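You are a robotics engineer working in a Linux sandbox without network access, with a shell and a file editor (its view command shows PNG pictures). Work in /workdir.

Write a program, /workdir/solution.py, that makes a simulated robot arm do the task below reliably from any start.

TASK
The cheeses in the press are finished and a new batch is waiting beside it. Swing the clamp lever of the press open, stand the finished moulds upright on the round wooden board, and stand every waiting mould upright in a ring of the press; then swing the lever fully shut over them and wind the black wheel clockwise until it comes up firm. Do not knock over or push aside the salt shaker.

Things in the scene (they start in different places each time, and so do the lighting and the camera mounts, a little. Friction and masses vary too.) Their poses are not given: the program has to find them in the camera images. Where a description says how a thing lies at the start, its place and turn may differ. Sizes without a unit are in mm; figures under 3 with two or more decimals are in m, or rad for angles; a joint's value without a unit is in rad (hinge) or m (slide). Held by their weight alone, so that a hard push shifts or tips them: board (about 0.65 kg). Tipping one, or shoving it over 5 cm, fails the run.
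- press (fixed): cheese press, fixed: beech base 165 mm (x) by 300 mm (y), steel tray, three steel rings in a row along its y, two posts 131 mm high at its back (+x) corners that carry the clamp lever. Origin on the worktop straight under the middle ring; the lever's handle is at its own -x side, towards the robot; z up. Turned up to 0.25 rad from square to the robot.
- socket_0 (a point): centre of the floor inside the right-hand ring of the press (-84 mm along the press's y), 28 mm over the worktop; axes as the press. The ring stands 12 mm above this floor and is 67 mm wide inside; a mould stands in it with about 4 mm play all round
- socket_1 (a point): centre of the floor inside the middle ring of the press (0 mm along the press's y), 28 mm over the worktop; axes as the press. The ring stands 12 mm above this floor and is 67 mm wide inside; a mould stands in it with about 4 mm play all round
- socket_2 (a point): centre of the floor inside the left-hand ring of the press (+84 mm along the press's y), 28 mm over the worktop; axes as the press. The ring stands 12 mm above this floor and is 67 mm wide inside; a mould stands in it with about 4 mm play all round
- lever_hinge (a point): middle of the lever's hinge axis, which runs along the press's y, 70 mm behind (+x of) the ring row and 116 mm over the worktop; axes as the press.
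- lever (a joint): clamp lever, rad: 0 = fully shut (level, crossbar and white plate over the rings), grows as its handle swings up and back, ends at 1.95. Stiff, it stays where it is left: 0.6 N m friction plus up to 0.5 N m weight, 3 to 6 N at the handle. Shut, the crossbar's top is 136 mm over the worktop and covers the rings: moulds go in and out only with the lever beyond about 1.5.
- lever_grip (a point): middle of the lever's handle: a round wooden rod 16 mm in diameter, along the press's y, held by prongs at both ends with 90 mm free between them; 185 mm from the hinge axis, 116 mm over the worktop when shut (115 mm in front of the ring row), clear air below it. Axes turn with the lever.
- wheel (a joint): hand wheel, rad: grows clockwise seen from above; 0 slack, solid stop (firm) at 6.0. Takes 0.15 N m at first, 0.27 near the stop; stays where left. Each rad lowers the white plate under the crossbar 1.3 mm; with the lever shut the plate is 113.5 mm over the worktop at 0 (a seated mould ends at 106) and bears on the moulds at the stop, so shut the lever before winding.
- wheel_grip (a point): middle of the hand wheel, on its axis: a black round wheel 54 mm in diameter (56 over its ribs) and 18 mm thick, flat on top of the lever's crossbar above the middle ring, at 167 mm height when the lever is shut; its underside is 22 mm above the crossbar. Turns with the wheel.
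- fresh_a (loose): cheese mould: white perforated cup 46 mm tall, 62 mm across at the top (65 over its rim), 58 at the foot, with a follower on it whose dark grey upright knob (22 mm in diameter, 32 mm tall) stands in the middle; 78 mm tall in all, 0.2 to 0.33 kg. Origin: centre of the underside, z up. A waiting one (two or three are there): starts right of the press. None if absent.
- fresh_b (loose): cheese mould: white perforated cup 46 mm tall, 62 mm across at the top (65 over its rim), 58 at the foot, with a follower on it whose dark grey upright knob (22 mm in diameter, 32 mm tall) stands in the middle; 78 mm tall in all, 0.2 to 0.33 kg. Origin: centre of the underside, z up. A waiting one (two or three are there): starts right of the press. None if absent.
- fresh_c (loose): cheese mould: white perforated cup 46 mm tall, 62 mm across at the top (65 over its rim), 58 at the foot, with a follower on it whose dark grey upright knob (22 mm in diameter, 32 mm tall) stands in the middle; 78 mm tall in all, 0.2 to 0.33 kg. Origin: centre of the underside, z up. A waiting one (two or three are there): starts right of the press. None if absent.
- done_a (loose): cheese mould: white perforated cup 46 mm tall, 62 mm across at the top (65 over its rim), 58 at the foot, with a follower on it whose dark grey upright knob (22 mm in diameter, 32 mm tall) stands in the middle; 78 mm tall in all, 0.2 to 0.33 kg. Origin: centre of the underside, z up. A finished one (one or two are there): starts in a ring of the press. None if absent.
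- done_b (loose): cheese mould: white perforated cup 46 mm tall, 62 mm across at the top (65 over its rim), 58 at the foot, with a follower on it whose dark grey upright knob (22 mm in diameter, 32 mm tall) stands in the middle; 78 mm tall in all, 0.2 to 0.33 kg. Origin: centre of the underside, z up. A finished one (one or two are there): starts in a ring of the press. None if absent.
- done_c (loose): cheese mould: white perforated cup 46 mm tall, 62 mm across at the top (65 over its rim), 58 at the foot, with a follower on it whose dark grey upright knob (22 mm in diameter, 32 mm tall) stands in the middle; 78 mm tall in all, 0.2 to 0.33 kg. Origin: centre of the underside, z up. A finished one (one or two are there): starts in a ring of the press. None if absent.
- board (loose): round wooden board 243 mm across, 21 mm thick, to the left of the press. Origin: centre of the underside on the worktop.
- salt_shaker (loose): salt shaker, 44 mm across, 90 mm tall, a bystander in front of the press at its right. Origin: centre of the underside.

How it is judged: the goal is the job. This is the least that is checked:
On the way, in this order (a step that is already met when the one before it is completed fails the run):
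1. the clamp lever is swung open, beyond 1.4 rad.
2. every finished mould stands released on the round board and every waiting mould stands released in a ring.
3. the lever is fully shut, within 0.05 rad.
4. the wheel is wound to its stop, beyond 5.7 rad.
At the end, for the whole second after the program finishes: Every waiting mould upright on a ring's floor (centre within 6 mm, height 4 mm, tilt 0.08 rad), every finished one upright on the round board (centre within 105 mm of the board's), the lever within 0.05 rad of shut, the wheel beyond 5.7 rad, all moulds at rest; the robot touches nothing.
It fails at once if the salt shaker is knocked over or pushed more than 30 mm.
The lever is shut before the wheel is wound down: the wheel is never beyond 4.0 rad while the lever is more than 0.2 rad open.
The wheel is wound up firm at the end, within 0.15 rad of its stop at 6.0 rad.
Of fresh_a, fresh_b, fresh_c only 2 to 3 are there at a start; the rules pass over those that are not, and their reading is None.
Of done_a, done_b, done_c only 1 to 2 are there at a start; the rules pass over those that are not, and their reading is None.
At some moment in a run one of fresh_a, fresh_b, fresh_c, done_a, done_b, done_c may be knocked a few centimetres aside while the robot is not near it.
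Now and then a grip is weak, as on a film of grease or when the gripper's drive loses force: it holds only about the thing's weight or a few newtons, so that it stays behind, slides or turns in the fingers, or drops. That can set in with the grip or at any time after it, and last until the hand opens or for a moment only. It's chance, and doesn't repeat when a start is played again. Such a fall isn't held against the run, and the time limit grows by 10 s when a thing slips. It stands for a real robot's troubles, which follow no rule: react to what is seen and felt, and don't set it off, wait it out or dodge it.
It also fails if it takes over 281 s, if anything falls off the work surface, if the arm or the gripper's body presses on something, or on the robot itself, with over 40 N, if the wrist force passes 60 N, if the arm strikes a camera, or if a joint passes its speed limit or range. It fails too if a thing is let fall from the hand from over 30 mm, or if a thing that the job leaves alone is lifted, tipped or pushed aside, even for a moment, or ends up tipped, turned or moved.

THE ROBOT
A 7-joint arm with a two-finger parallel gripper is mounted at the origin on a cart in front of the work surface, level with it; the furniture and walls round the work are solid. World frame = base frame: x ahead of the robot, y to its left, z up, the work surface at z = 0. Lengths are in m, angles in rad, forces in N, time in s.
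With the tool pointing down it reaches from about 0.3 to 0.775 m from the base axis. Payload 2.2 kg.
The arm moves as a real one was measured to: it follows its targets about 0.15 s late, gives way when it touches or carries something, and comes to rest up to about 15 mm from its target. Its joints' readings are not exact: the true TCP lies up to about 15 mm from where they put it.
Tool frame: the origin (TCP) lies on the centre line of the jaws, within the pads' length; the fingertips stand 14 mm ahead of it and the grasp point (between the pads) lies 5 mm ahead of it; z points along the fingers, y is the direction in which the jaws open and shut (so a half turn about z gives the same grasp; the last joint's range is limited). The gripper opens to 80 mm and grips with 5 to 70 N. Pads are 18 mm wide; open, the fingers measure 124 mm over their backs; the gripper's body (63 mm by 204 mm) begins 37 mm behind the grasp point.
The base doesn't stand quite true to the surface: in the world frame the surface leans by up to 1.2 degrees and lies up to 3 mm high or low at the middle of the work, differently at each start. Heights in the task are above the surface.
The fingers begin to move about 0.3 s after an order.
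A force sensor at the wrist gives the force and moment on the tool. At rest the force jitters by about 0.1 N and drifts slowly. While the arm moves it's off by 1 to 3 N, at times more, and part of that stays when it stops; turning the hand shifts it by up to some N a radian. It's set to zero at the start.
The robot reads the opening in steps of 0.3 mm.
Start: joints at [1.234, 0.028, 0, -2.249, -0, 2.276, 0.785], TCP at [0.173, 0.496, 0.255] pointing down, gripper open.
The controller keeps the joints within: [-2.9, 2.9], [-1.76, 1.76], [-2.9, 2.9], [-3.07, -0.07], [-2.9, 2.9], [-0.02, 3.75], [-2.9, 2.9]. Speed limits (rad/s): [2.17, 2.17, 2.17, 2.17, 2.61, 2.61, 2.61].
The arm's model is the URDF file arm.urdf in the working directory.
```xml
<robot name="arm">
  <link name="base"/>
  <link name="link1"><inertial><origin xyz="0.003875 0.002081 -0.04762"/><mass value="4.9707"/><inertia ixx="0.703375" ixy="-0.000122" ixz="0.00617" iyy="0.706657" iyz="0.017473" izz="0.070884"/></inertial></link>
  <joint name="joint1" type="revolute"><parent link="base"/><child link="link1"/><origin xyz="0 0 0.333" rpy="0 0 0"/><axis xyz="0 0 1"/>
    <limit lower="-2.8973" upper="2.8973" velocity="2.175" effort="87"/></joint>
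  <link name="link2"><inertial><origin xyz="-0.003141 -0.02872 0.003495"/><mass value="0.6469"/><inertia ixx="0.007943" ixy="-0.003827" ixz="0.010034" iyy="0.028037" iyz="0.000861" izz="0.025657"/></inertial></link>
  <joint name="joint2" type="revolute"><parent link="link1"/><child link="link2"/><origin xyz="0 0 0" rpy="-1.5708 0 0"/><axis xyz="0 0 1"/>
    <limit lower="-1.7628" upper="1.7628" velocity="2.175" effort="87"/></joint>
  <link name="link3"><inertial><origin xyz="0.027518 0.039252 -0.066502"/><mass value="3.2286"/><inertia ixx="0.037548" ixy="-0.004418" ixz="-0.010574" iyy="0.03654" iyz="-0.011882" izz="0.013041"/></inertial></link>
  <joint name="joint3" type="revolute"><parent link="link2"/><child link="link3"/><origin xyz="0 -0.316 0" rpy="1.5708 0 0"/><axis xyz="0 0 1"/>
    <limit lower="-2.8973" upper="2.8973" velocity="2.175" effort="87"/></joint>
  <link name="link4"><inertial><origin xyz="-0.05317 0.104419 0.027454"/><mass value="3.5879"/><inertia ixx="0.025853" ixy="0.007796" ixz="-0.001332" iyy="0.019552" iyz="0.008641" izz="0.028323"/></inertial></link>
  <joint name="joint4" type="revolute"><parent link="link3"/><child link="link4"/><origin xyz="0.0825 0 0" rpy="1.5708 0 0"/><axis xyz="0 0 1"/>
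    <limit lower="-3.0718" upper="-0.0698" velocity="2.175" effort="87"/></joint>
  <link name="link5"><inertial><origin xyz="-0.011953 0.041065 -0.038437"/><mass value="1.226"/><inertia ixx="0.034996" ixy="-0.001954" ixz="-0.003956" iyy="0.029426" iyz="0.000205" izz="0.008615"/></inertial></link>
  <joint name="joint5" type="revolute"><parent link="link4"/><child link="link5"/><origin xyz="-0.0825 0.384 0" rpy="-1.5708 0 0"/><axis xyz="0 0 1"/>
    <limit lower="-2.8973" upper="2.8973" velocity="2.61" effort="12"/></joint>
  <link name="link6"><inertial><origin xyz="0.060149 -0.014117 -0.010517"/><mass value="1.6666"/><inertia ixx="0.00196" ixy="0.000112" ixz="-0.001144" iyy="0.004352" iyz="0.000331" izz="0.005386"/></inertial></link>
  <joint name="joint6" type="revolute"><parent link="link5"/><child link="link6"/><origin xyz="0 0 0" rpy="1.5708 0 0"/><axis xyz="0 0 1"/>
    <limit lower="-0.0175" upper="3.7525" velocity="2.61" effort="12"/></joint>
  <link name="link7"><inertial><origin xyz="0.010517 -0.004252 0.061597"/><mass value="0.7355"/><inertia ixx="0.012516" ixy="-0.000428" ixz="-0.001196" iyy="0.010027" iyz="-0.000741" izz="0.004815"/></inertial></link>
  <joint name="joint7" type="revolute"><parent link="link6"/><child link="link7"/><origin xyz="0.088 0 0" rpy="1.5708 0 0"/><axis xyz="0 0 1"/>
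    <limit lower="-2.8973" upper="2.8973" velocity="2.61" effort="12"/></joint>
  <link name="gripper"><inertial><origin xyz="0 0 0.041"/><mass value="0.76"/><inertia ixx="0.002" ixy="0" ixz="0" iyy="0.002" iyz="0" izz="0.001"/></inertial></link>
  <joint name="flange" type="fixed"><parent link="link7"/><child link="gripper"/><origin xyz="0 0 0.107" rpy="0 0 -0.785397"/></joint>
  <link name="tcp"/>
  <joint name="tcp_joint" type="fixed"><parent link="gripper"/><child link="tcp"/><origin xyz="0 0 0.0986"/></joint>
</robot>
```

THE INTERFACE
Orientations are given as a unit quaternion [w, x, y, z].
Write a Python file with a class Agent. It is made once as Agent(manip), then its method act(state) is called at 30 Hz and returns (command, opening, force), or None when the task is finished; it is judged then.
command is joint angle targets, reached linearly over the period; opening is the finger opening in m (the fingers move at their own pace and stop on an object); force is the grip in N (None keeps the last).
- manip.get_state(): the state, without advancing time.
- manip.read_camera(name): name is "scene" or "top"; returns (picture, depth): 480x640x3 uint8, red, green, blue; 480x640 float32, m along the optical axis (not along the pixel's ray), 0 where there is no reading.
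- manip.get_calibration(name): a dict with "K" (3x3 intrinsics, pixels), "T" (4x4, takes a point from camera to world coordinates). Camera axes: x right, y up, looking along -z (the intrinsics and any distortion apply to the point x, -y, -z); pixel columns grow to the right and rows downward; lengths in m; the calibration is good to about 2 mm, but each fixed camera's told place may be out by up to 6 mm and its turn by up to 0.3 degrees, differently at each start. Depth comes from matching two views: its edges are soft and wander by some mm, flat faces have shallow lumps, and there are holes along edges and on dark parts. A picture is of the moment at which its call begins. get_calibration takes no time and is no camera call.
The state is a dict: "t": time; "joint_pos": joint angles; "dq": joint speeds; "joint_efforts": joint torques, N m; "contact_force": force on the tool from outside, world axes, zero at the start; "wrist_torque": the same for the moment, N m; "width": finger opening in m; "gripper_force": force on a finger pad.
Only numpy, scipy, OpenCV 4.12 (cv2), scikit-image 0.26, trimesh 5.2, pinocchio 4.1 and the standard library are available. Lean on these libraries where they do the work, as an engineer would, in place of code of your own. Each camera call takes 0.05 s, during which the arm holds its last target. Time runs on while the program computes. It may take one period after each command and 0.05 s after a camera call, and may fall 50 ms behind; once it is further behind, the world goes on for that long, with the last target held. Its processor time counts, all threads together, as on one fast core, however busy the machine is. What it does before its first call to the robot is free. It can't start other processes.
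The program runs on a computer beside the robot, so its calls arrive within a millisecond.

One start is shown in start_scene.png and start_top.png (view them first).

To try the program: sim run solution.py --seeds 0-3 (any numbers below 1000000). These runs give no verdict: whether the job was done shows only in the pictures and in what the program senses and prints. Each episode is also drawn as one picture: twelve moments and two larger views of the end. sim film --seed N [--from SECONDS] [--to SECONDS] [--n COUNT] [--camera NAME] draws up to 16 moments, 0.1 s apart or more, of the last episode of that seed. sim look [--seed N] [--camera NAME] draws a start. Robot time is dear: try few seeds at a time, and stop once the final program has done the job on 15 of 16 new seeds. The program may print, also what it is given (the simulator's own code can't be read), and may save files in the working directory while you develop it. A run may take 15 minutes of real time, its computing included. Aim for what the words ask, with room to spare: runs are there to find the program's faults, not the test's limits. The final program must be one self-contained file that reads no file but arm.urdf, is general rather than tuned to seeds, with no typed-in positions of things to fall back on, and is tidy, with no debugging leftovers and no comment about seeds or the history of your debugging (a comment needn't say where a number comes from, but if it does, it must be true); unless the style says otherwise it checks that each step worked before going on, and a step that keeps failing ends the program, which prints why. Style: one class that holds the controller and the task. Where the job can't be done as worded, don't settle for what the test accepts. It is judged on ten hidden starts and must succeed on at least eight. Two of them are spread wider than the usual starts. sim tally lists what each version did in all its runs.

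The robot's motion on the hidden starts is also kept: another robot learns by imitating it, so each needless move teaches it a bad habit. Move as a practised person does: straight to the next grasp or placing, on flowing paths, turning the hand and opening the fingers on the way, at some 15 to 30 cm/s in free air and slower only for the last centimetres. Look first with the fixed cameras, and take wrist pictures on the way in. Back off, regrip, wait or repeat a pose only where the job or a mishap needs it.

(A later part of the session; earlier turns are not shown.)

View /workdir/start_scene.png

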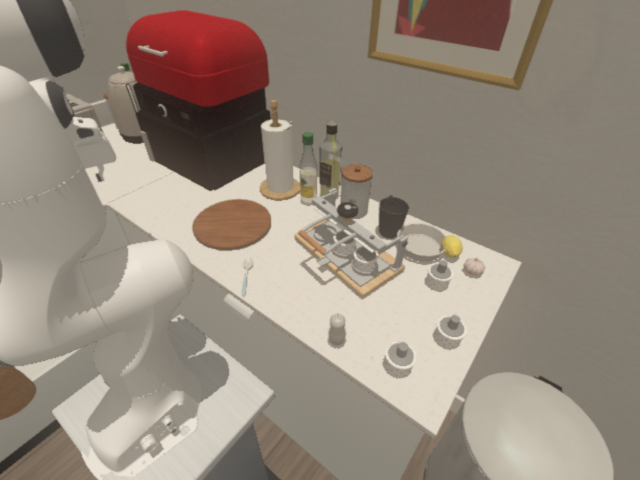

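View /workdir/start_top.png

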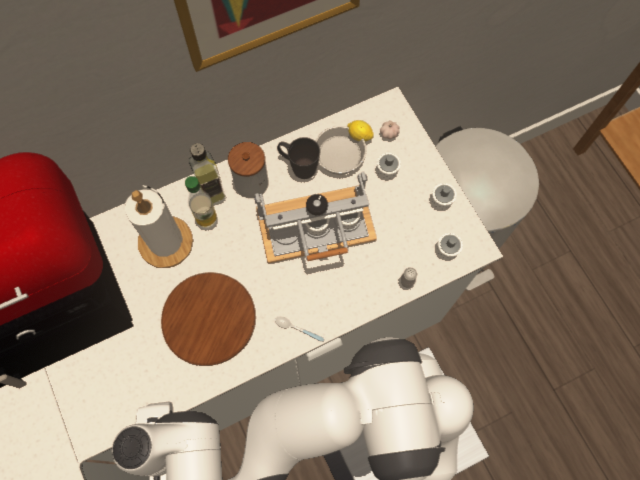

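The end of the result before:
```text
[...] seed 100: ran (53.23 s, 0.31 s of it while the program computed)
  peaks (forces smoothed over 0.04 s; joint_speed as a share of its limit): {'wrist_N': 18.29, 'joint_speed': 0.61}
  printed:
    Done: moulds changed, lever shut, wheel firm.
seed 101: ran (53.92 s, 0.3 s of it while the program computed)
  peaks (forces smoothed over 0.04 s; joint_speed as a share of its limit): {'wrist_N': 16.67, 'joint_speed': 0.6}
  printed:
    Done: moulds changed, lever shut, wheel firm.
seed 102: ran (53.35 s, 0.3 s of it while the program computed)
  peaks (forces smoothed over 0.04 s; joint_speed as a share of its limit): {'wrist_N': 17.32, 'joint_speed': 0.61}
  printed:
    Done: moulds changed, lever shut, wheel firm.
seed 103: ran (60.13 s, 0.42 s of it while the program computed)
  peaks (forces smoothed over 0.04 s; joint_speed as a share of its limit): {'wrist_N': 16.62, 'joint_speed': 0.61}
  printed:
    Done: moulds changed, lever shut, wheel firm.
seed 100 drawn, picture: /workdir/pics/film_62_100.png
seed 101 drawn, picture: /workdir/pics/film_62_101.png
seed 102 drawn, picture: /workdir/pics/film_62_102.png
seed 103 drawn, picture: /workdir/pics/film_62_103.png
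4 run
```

```bash
cd /workdir && cat > ends.py <<'EOF'
import sys,glob,cv2,os,numpy as np
R=[]
for s in sys.argv[1:]:
    I=cv2.imread(max(glob.glob(f'pics/film_*_{s}.png'),key=os.path.getmtime))[675:].copy();cv2.putText(I,s,(300,30),0,1,(0,255,255),2);R.append(I)
cv2.imwrite('pics/ends.png',np.vstack(R))
EOF
python ends.py 100 101 102 103
```

View /workdir/pics/ends.png

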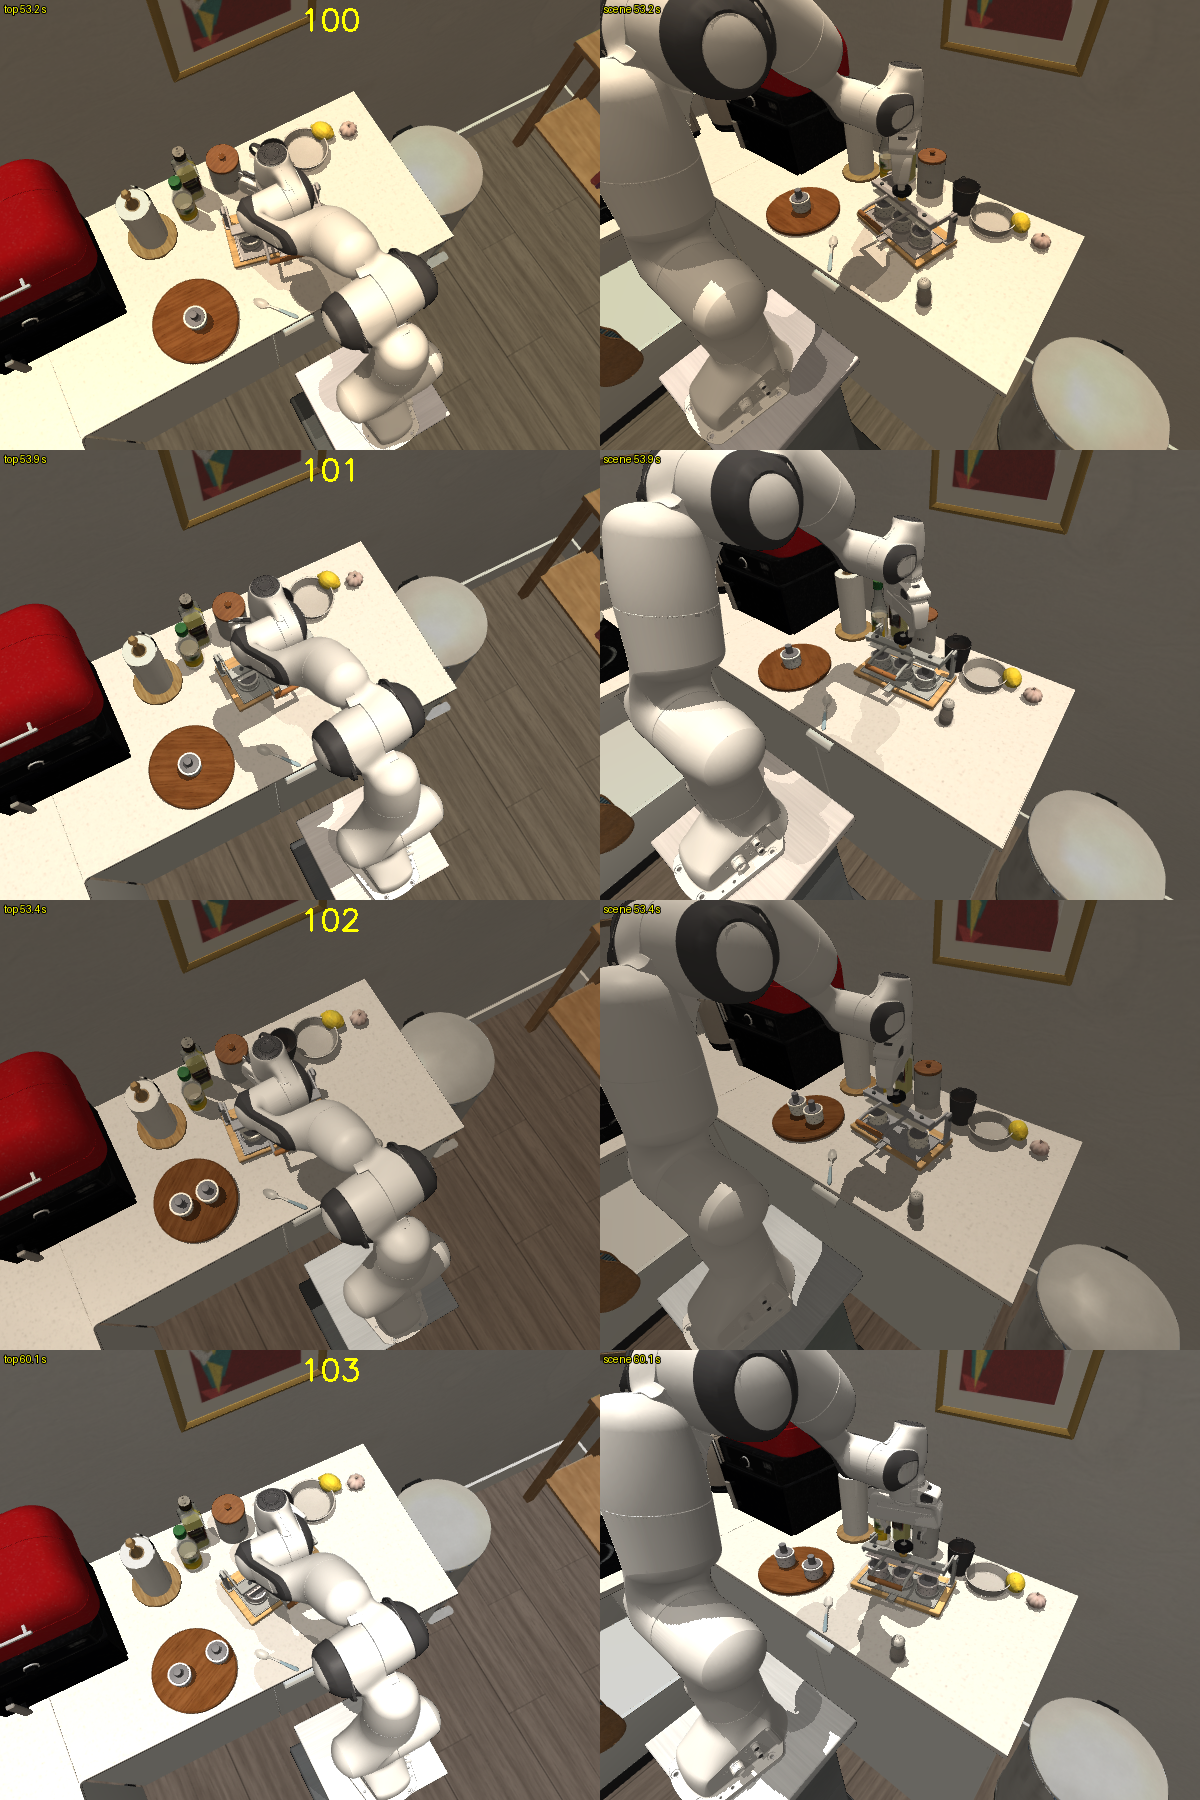

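```bash
cd /workdir && export OMP_NUM_THREADS=1 OPENBLAS_NUM_THREADS=1; sim run solution.py --seeds 104-107; python ends.py 104 105 106 107
```

View /workdir/pics/ends.png

```text
seed 104: ran (53.18 s, 0.59 s of it while the program computed)
  peaks (forces smoothed over 0.04 s; joint_speed as a share of its limit): {'wrist_N': 16.43, 'joint_speed': 0.61}
  printed:
    Done: moulds changed, lever shut, wheel firm.
seed 105: ran (47.74 s, 0.38 s of it while the program computed)
  peaks (forces smoothed over 0.04 s; joint_speed as a share of its limit): {'wrist_N': 17.79, 'joint_speed': 0.61}
  printed:
    Done: moulds changed, lever shut, wheel firm.
seed 106: ran (54.14 s, 0.33 s of it while the program computed)
  peaks (forces smoothed over 0.04 s; joint_speed as a share of its limit): {'wrist_N': 17.15, 'joint_speed': 0.61}
  printed:
    Done: moulds changed, lever shut, wheel firm.
seed 107: ran (55.17 s, 0.35 s of it while the program computed)
  peaks (forces smoothed over 0.04 s; joint_speed as a share of its limit): {'wrist_N': 15.39, 'joint_speed': 0.61}
  printed:
    Done: moulds changed, lever shut, wheel firm.
seed 104 drawn, picture: /workdir/pics/film_66_104.png
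seed 105 drawn, picture: /workdir/pics/film_66_105.png
seed 106 drawn, picture: /workdir/pics/film_66_106.png
seed 107 drawn, picture: /workdir/pics/film_66_107.png
4 run
```

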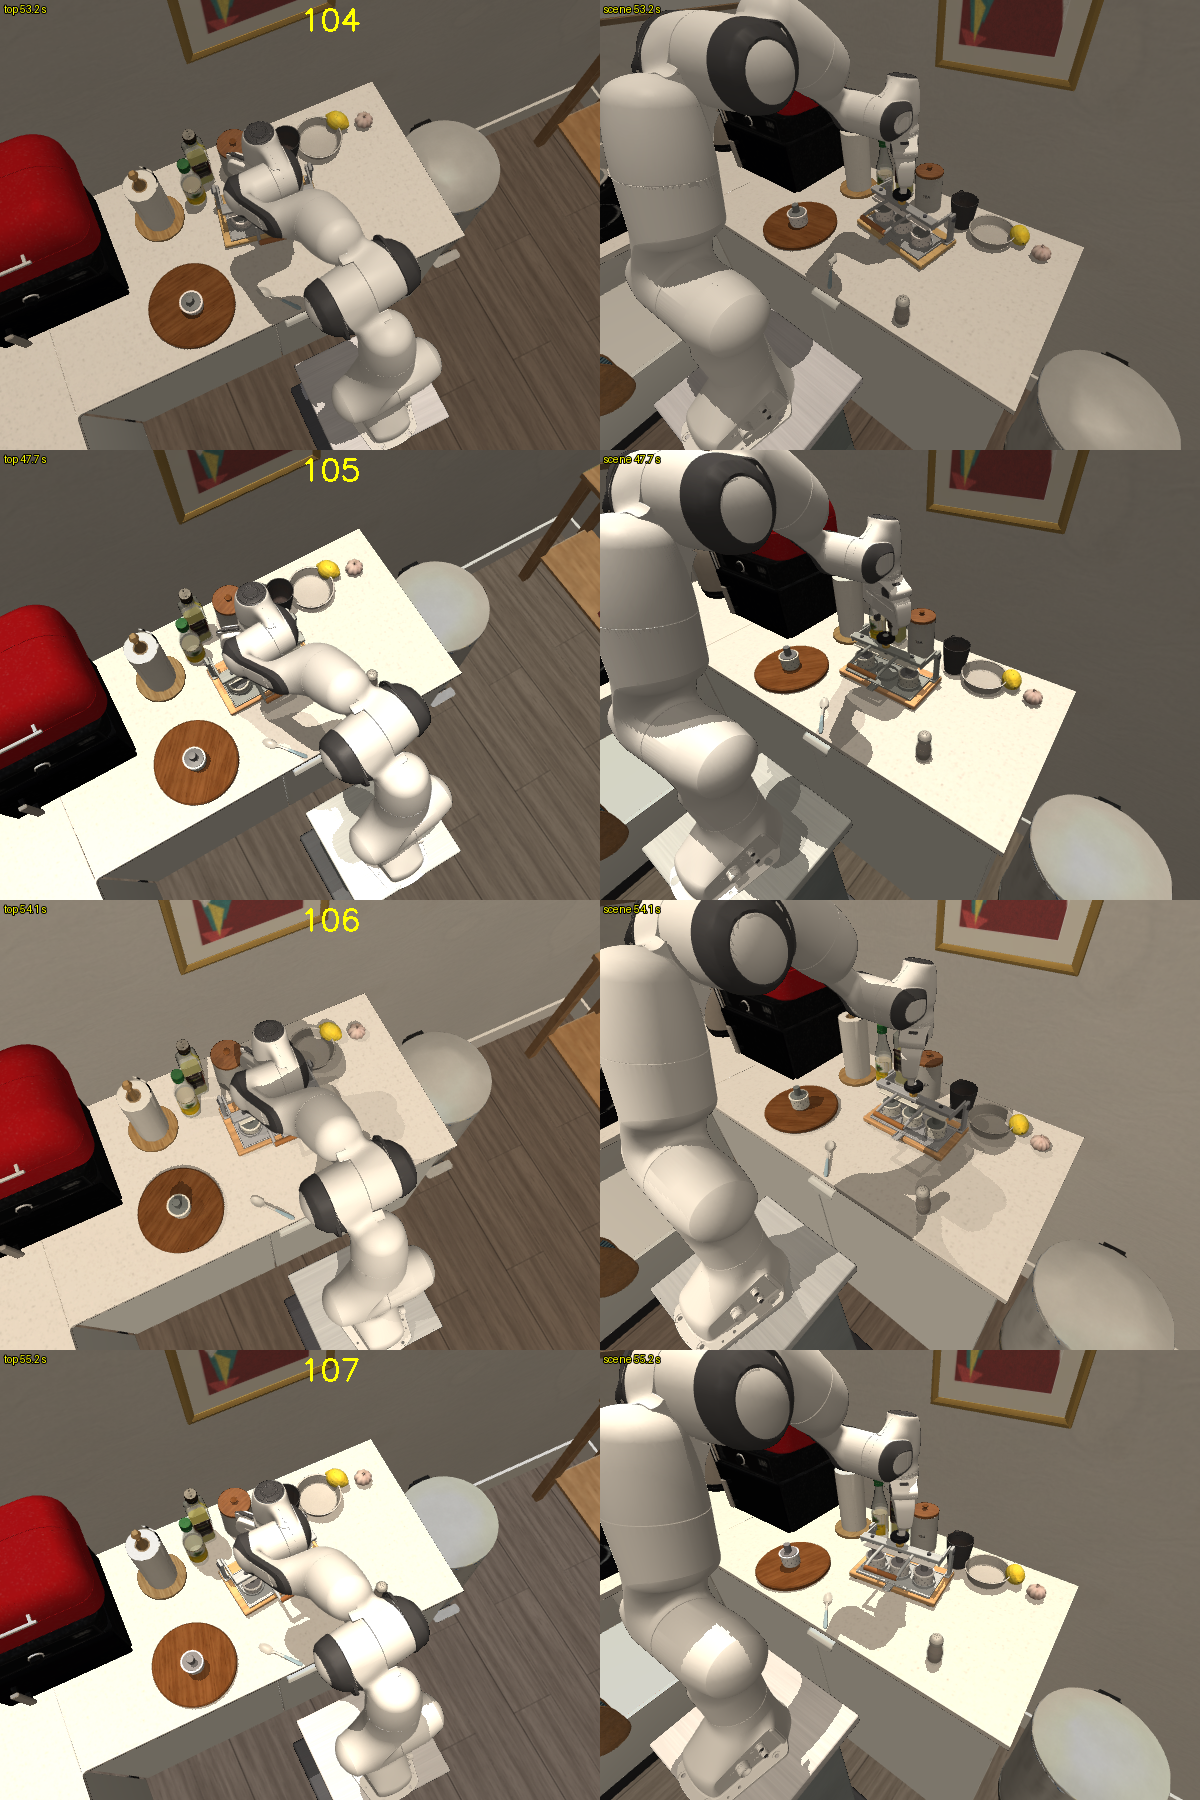

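```bash
cd /workdir && export OMP_NUM_THREADS=1 OPENBLAS_NUM_THREADS=1; sim run solution.py --seeds 108-111; python ends.py 108 109 110 111
```

View /workdir/pics/ends.png

```text
seed 108: ran (57.97 s, 0.35 s of it while the program computed)
  peaks (forces smoothed over 0.04 s; joint_speed as a share of its limit): {'wrist_N': 16.91, 'joint_speed': 0.61}
  printed:
    A mould has slipped from the fingers.
    Done: moulds changed, lever shut, wheel firm.
seed 109: ran (53.77 s, 0.3 s of it while the program computed)
  peaks (forces smoothed over 0.04 s; joint_speed as a share of its limit): {'wrist_N': 16.93, 'joint_speed': 0.6}
  printed:
    Done: moulds changed, lever shut, wheel firm.
seed 110: ran (51.94 s, 0.23 s of it while the program computed)
  peaks (forces smoothed over 0.04 s; joint_speed as a share of its limit): {'wrist_N': 16.85, 'joint_speed': 0.61}
  printed:
    Done: moulds changed, lever shut, wheel firm.
seed 111: ran (54.08 s, 0.43 s of it while the program computed)
  peaks (forces smoothed over 0.04 s; joint_speed as a share of its limit): {'wrist_N': 16.23, 'joint_speed': 0.61}
  printed:
    Done: moulds changed, lever shut, wheel firm.
seed 108 drawn, picture: /workdir/pics/film_70_108.png
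seed 109 drawn, picture: /workdir/pics/film_70_109.png
seed 110 drawn, picture: /workdir/pics/film_70_110.png
seed 111 drawn, picture: /workdir/pics/film_70_111.png
4 run
```

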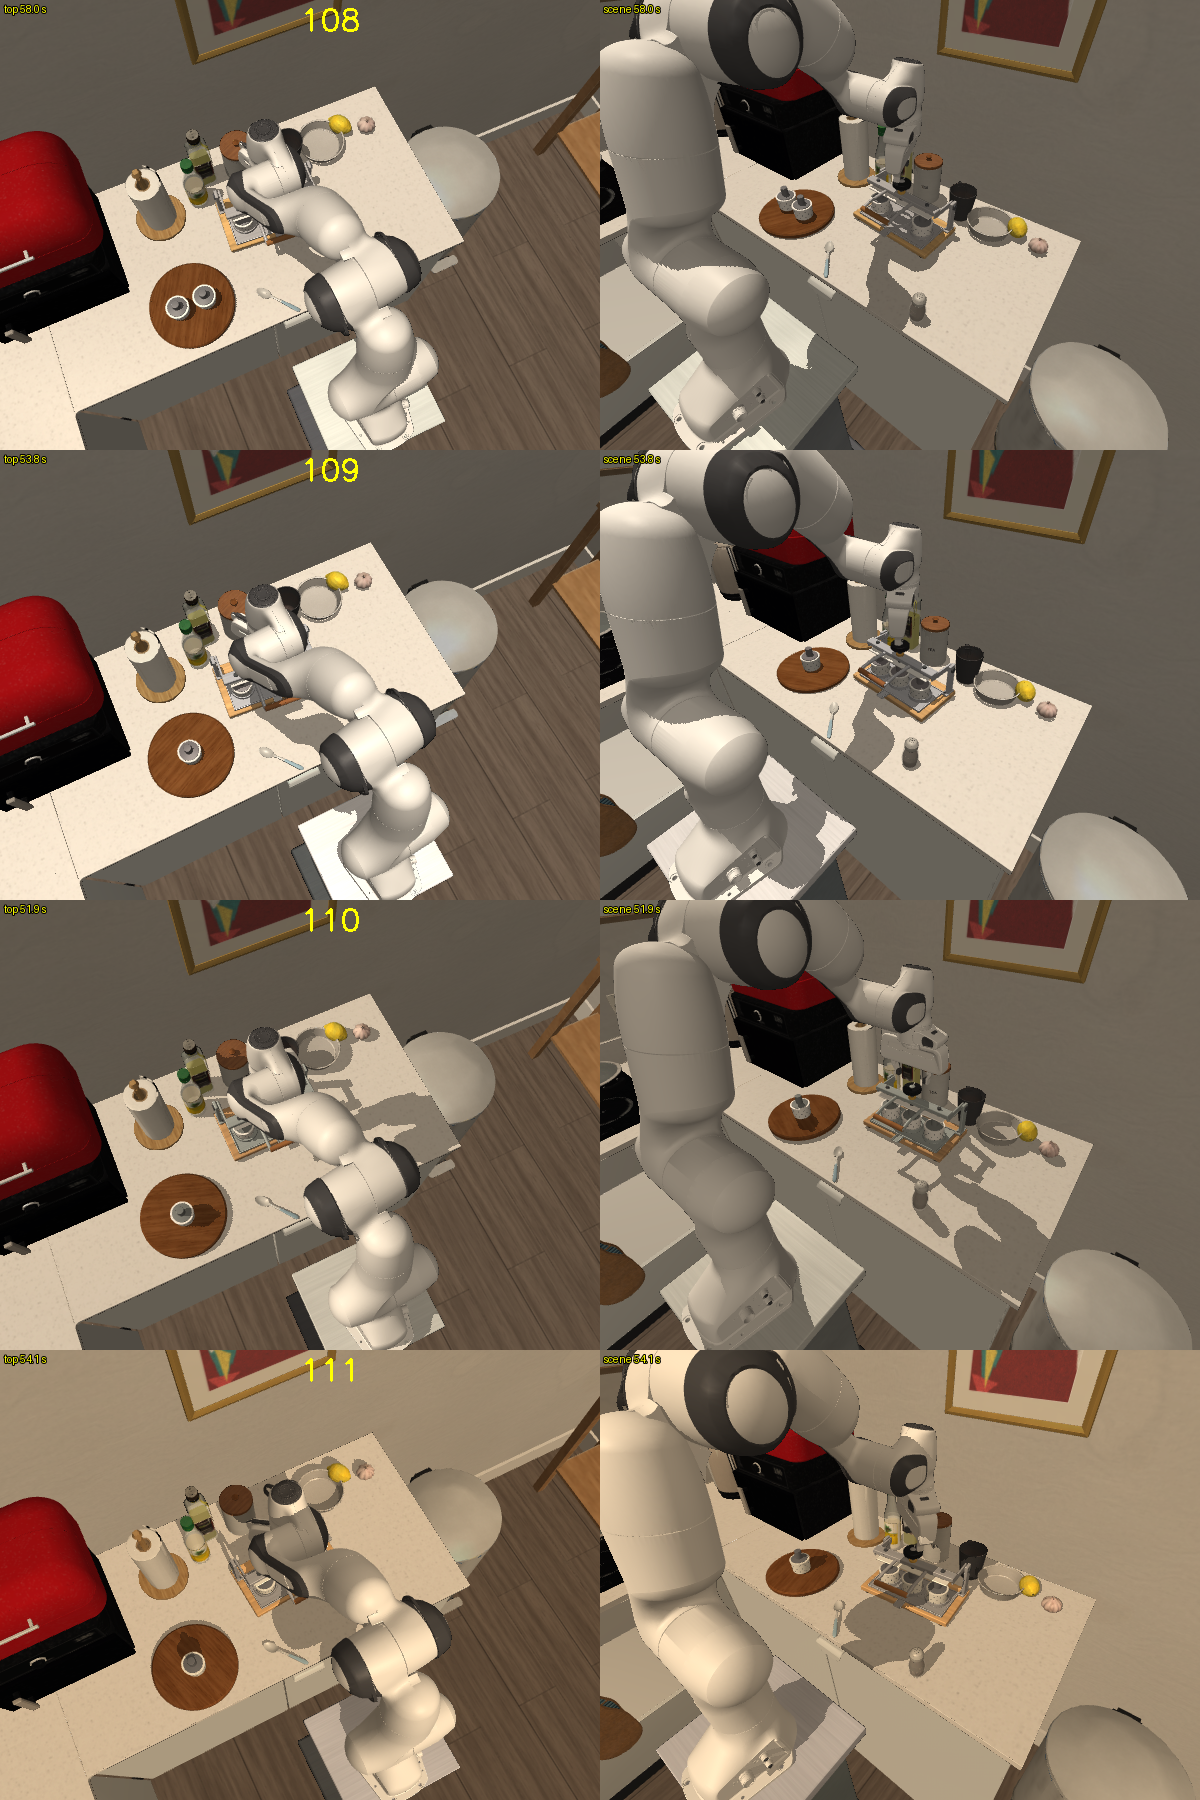

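```bash
cd /workdir && export OMP_NUM_THREADS=1 OPENBLAS_NUM_THREADS=1; sim run solution.py --seeds 112-115; python ends.py 112 113 114 115; sim tally
```

View /workdir/pics/ends.png

```text
seed 112: ran (54.09 s, 0.21 s of it while the program computed)
  peaks (forces smoothed over 0.04 s; joint_speed as a share of its limit): {'wrist_N': 17.17, 'joint_speed': 0.62}
  printed:
    Done: moulds changed, lever shut, wheel firm.
seed 113: ran (53.53 s, 0.33 s of it while the program computed)
  peaks (forces smoothed over 0.04 s; joint_speed as a share of its limit): {'wrist_N': 17.66, 'joint_speed': 0.61}
  printed:
    Done: moulds changed, lever shut, wheel firm.
seed 114: ran (52.4 s, 0.47 s of it while the program computed)
  peaks (forces smoothed over 0.04 s; joint_speed as a share of its limit): {'wrist_N': 15.79, 'joint_speed': 0.61}
  printed:
    A mould has slipped from the fingers.
    Done: moulds changed, lever shut, wheel firm.
seed 115: ran (59.21 s, 0.24 s of it while the program computed)
  peaks (forces smoothed over 0.04 s; joint_speed as a share of its limit): {'wrist_N': 15.19, 'joint_speed': 0.61}
  printed:
    Done: moulds changed, lever shut, wheel firm.
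seed 112 drawn, picture: /workdir/pics/film_74_112.png
seed 113 drawn, picture: /workdir/pics/film_74_113.png
seed 114 drawn, picture: /workdir/pics/film_74_114.png
seed 115 drawn, picture: /workdir/pics/film_74_115.png
4 run
version 1, grab.py: 12 runs, on seeds 0-11; peak wrist force 0 N, highest fall 0 mm, largest shift of a thing to be left alone 3 mm
version 2, probe.py: 2 runs, on seeds 0-1; peak wrist force 23 N, highest fall 0 mm, largest shift of a thing to be left alone 3 mm
version 3, probe.py: 1 runs, on seeds 0; peak wrist force 2 N, highest fall 0 mm, largest shift of a thing to be left alone 3 mm
version 4, dev.py: 1 runs, on seeds 0; peak wrist force 15 N, highest fall 0 mm, largest shift of a thing to be left alone 3 mm
version 5, dev.py: 3 runs, on seeds 1-3; peak wrist force 17 N, highest fall 0 mm, largest shift of a thing to be left alone 3 mm
version 6, droptest.py: 3 runs, on seeds 6-7,10; peak wrist force 20 N, highest fall 617 mm, largest shift of a thing to be left alone 1058 mm
version 7, droptest.py: 4 runs, on seeds 4-5,8-9; peak wrist force 17 N, highest fall 72 mm, largest shift of a thing to be left alone 3 mm
version 8, dev.py: 4 runs, on seeds 20-23; peak wrist force 16 N, highest fall 0 mm, largest shift of a thing to be left alone 3 mm
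version 9, grab.py: 25 runs, on seeds 21,30-53; peak wrist force 0 N, highest fall 0 mm, largest shift of a thing to be left alone 2 mm
version 10, dev.py: 1 runs, on seeds 21; peak wrist force 16 N, highest fall 0 mm, largest shift of a thing to be left alone 3 mm
version 11, inj.py: 2 runs, on seeds 30-31; peak wrist force 16 N, highest fall 2 mm, largest shift of a thing to be left alone 3 mm
version 12, solution.py as it stands: 16 runs, on seeds 100-115; peak wrist force 18 N, highest fall 0 mm, largest shift of a thing to be left alone 3 mm
```

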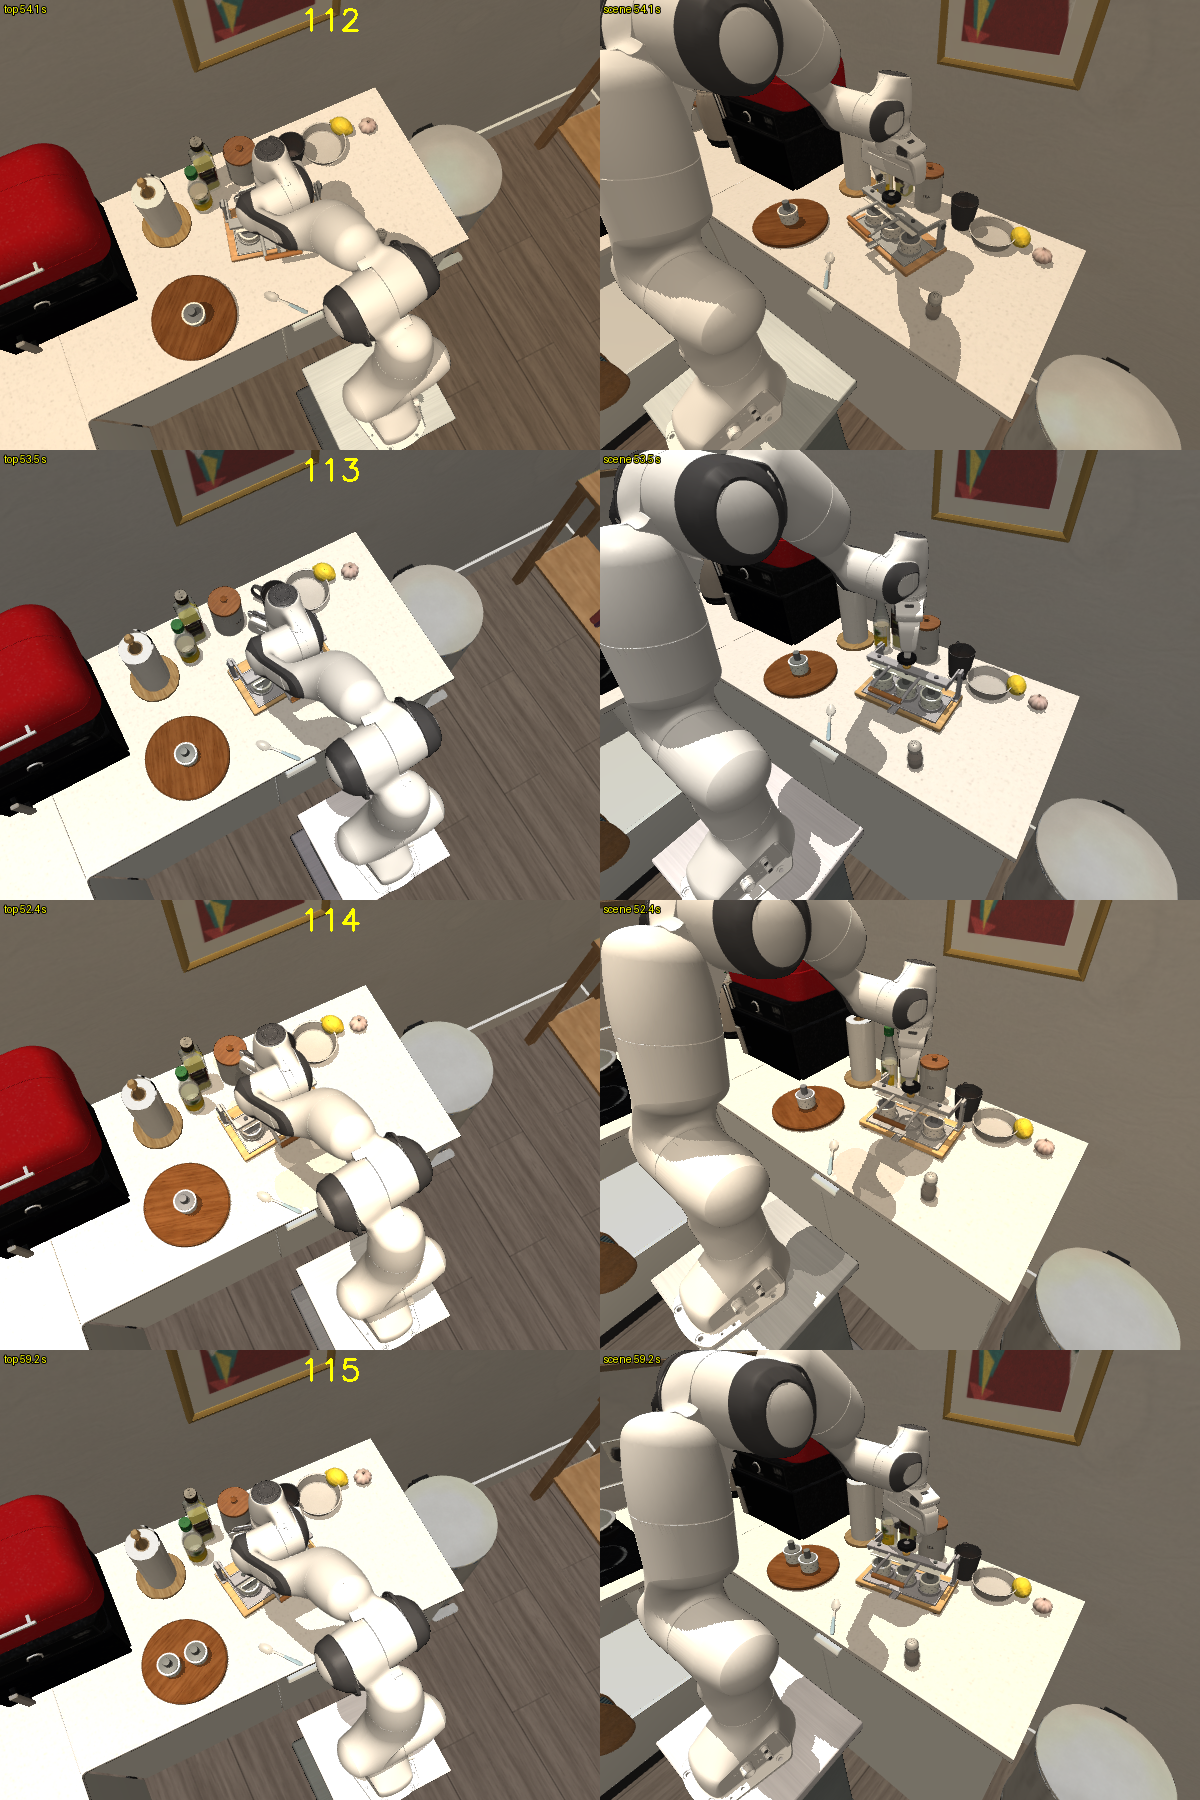

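```bash
cd /workdir && md5sum solution.py; grep -n -i "seed\|dbg\|pickle\|open(\|todo" solution.py; grep -c "^class " solution.py; python -m pyflakes solution.py; wc -l solution.py
```

```text
2184cd943130e9aab22a176d0db36a05  solution.py
1
1140 solution.py
```

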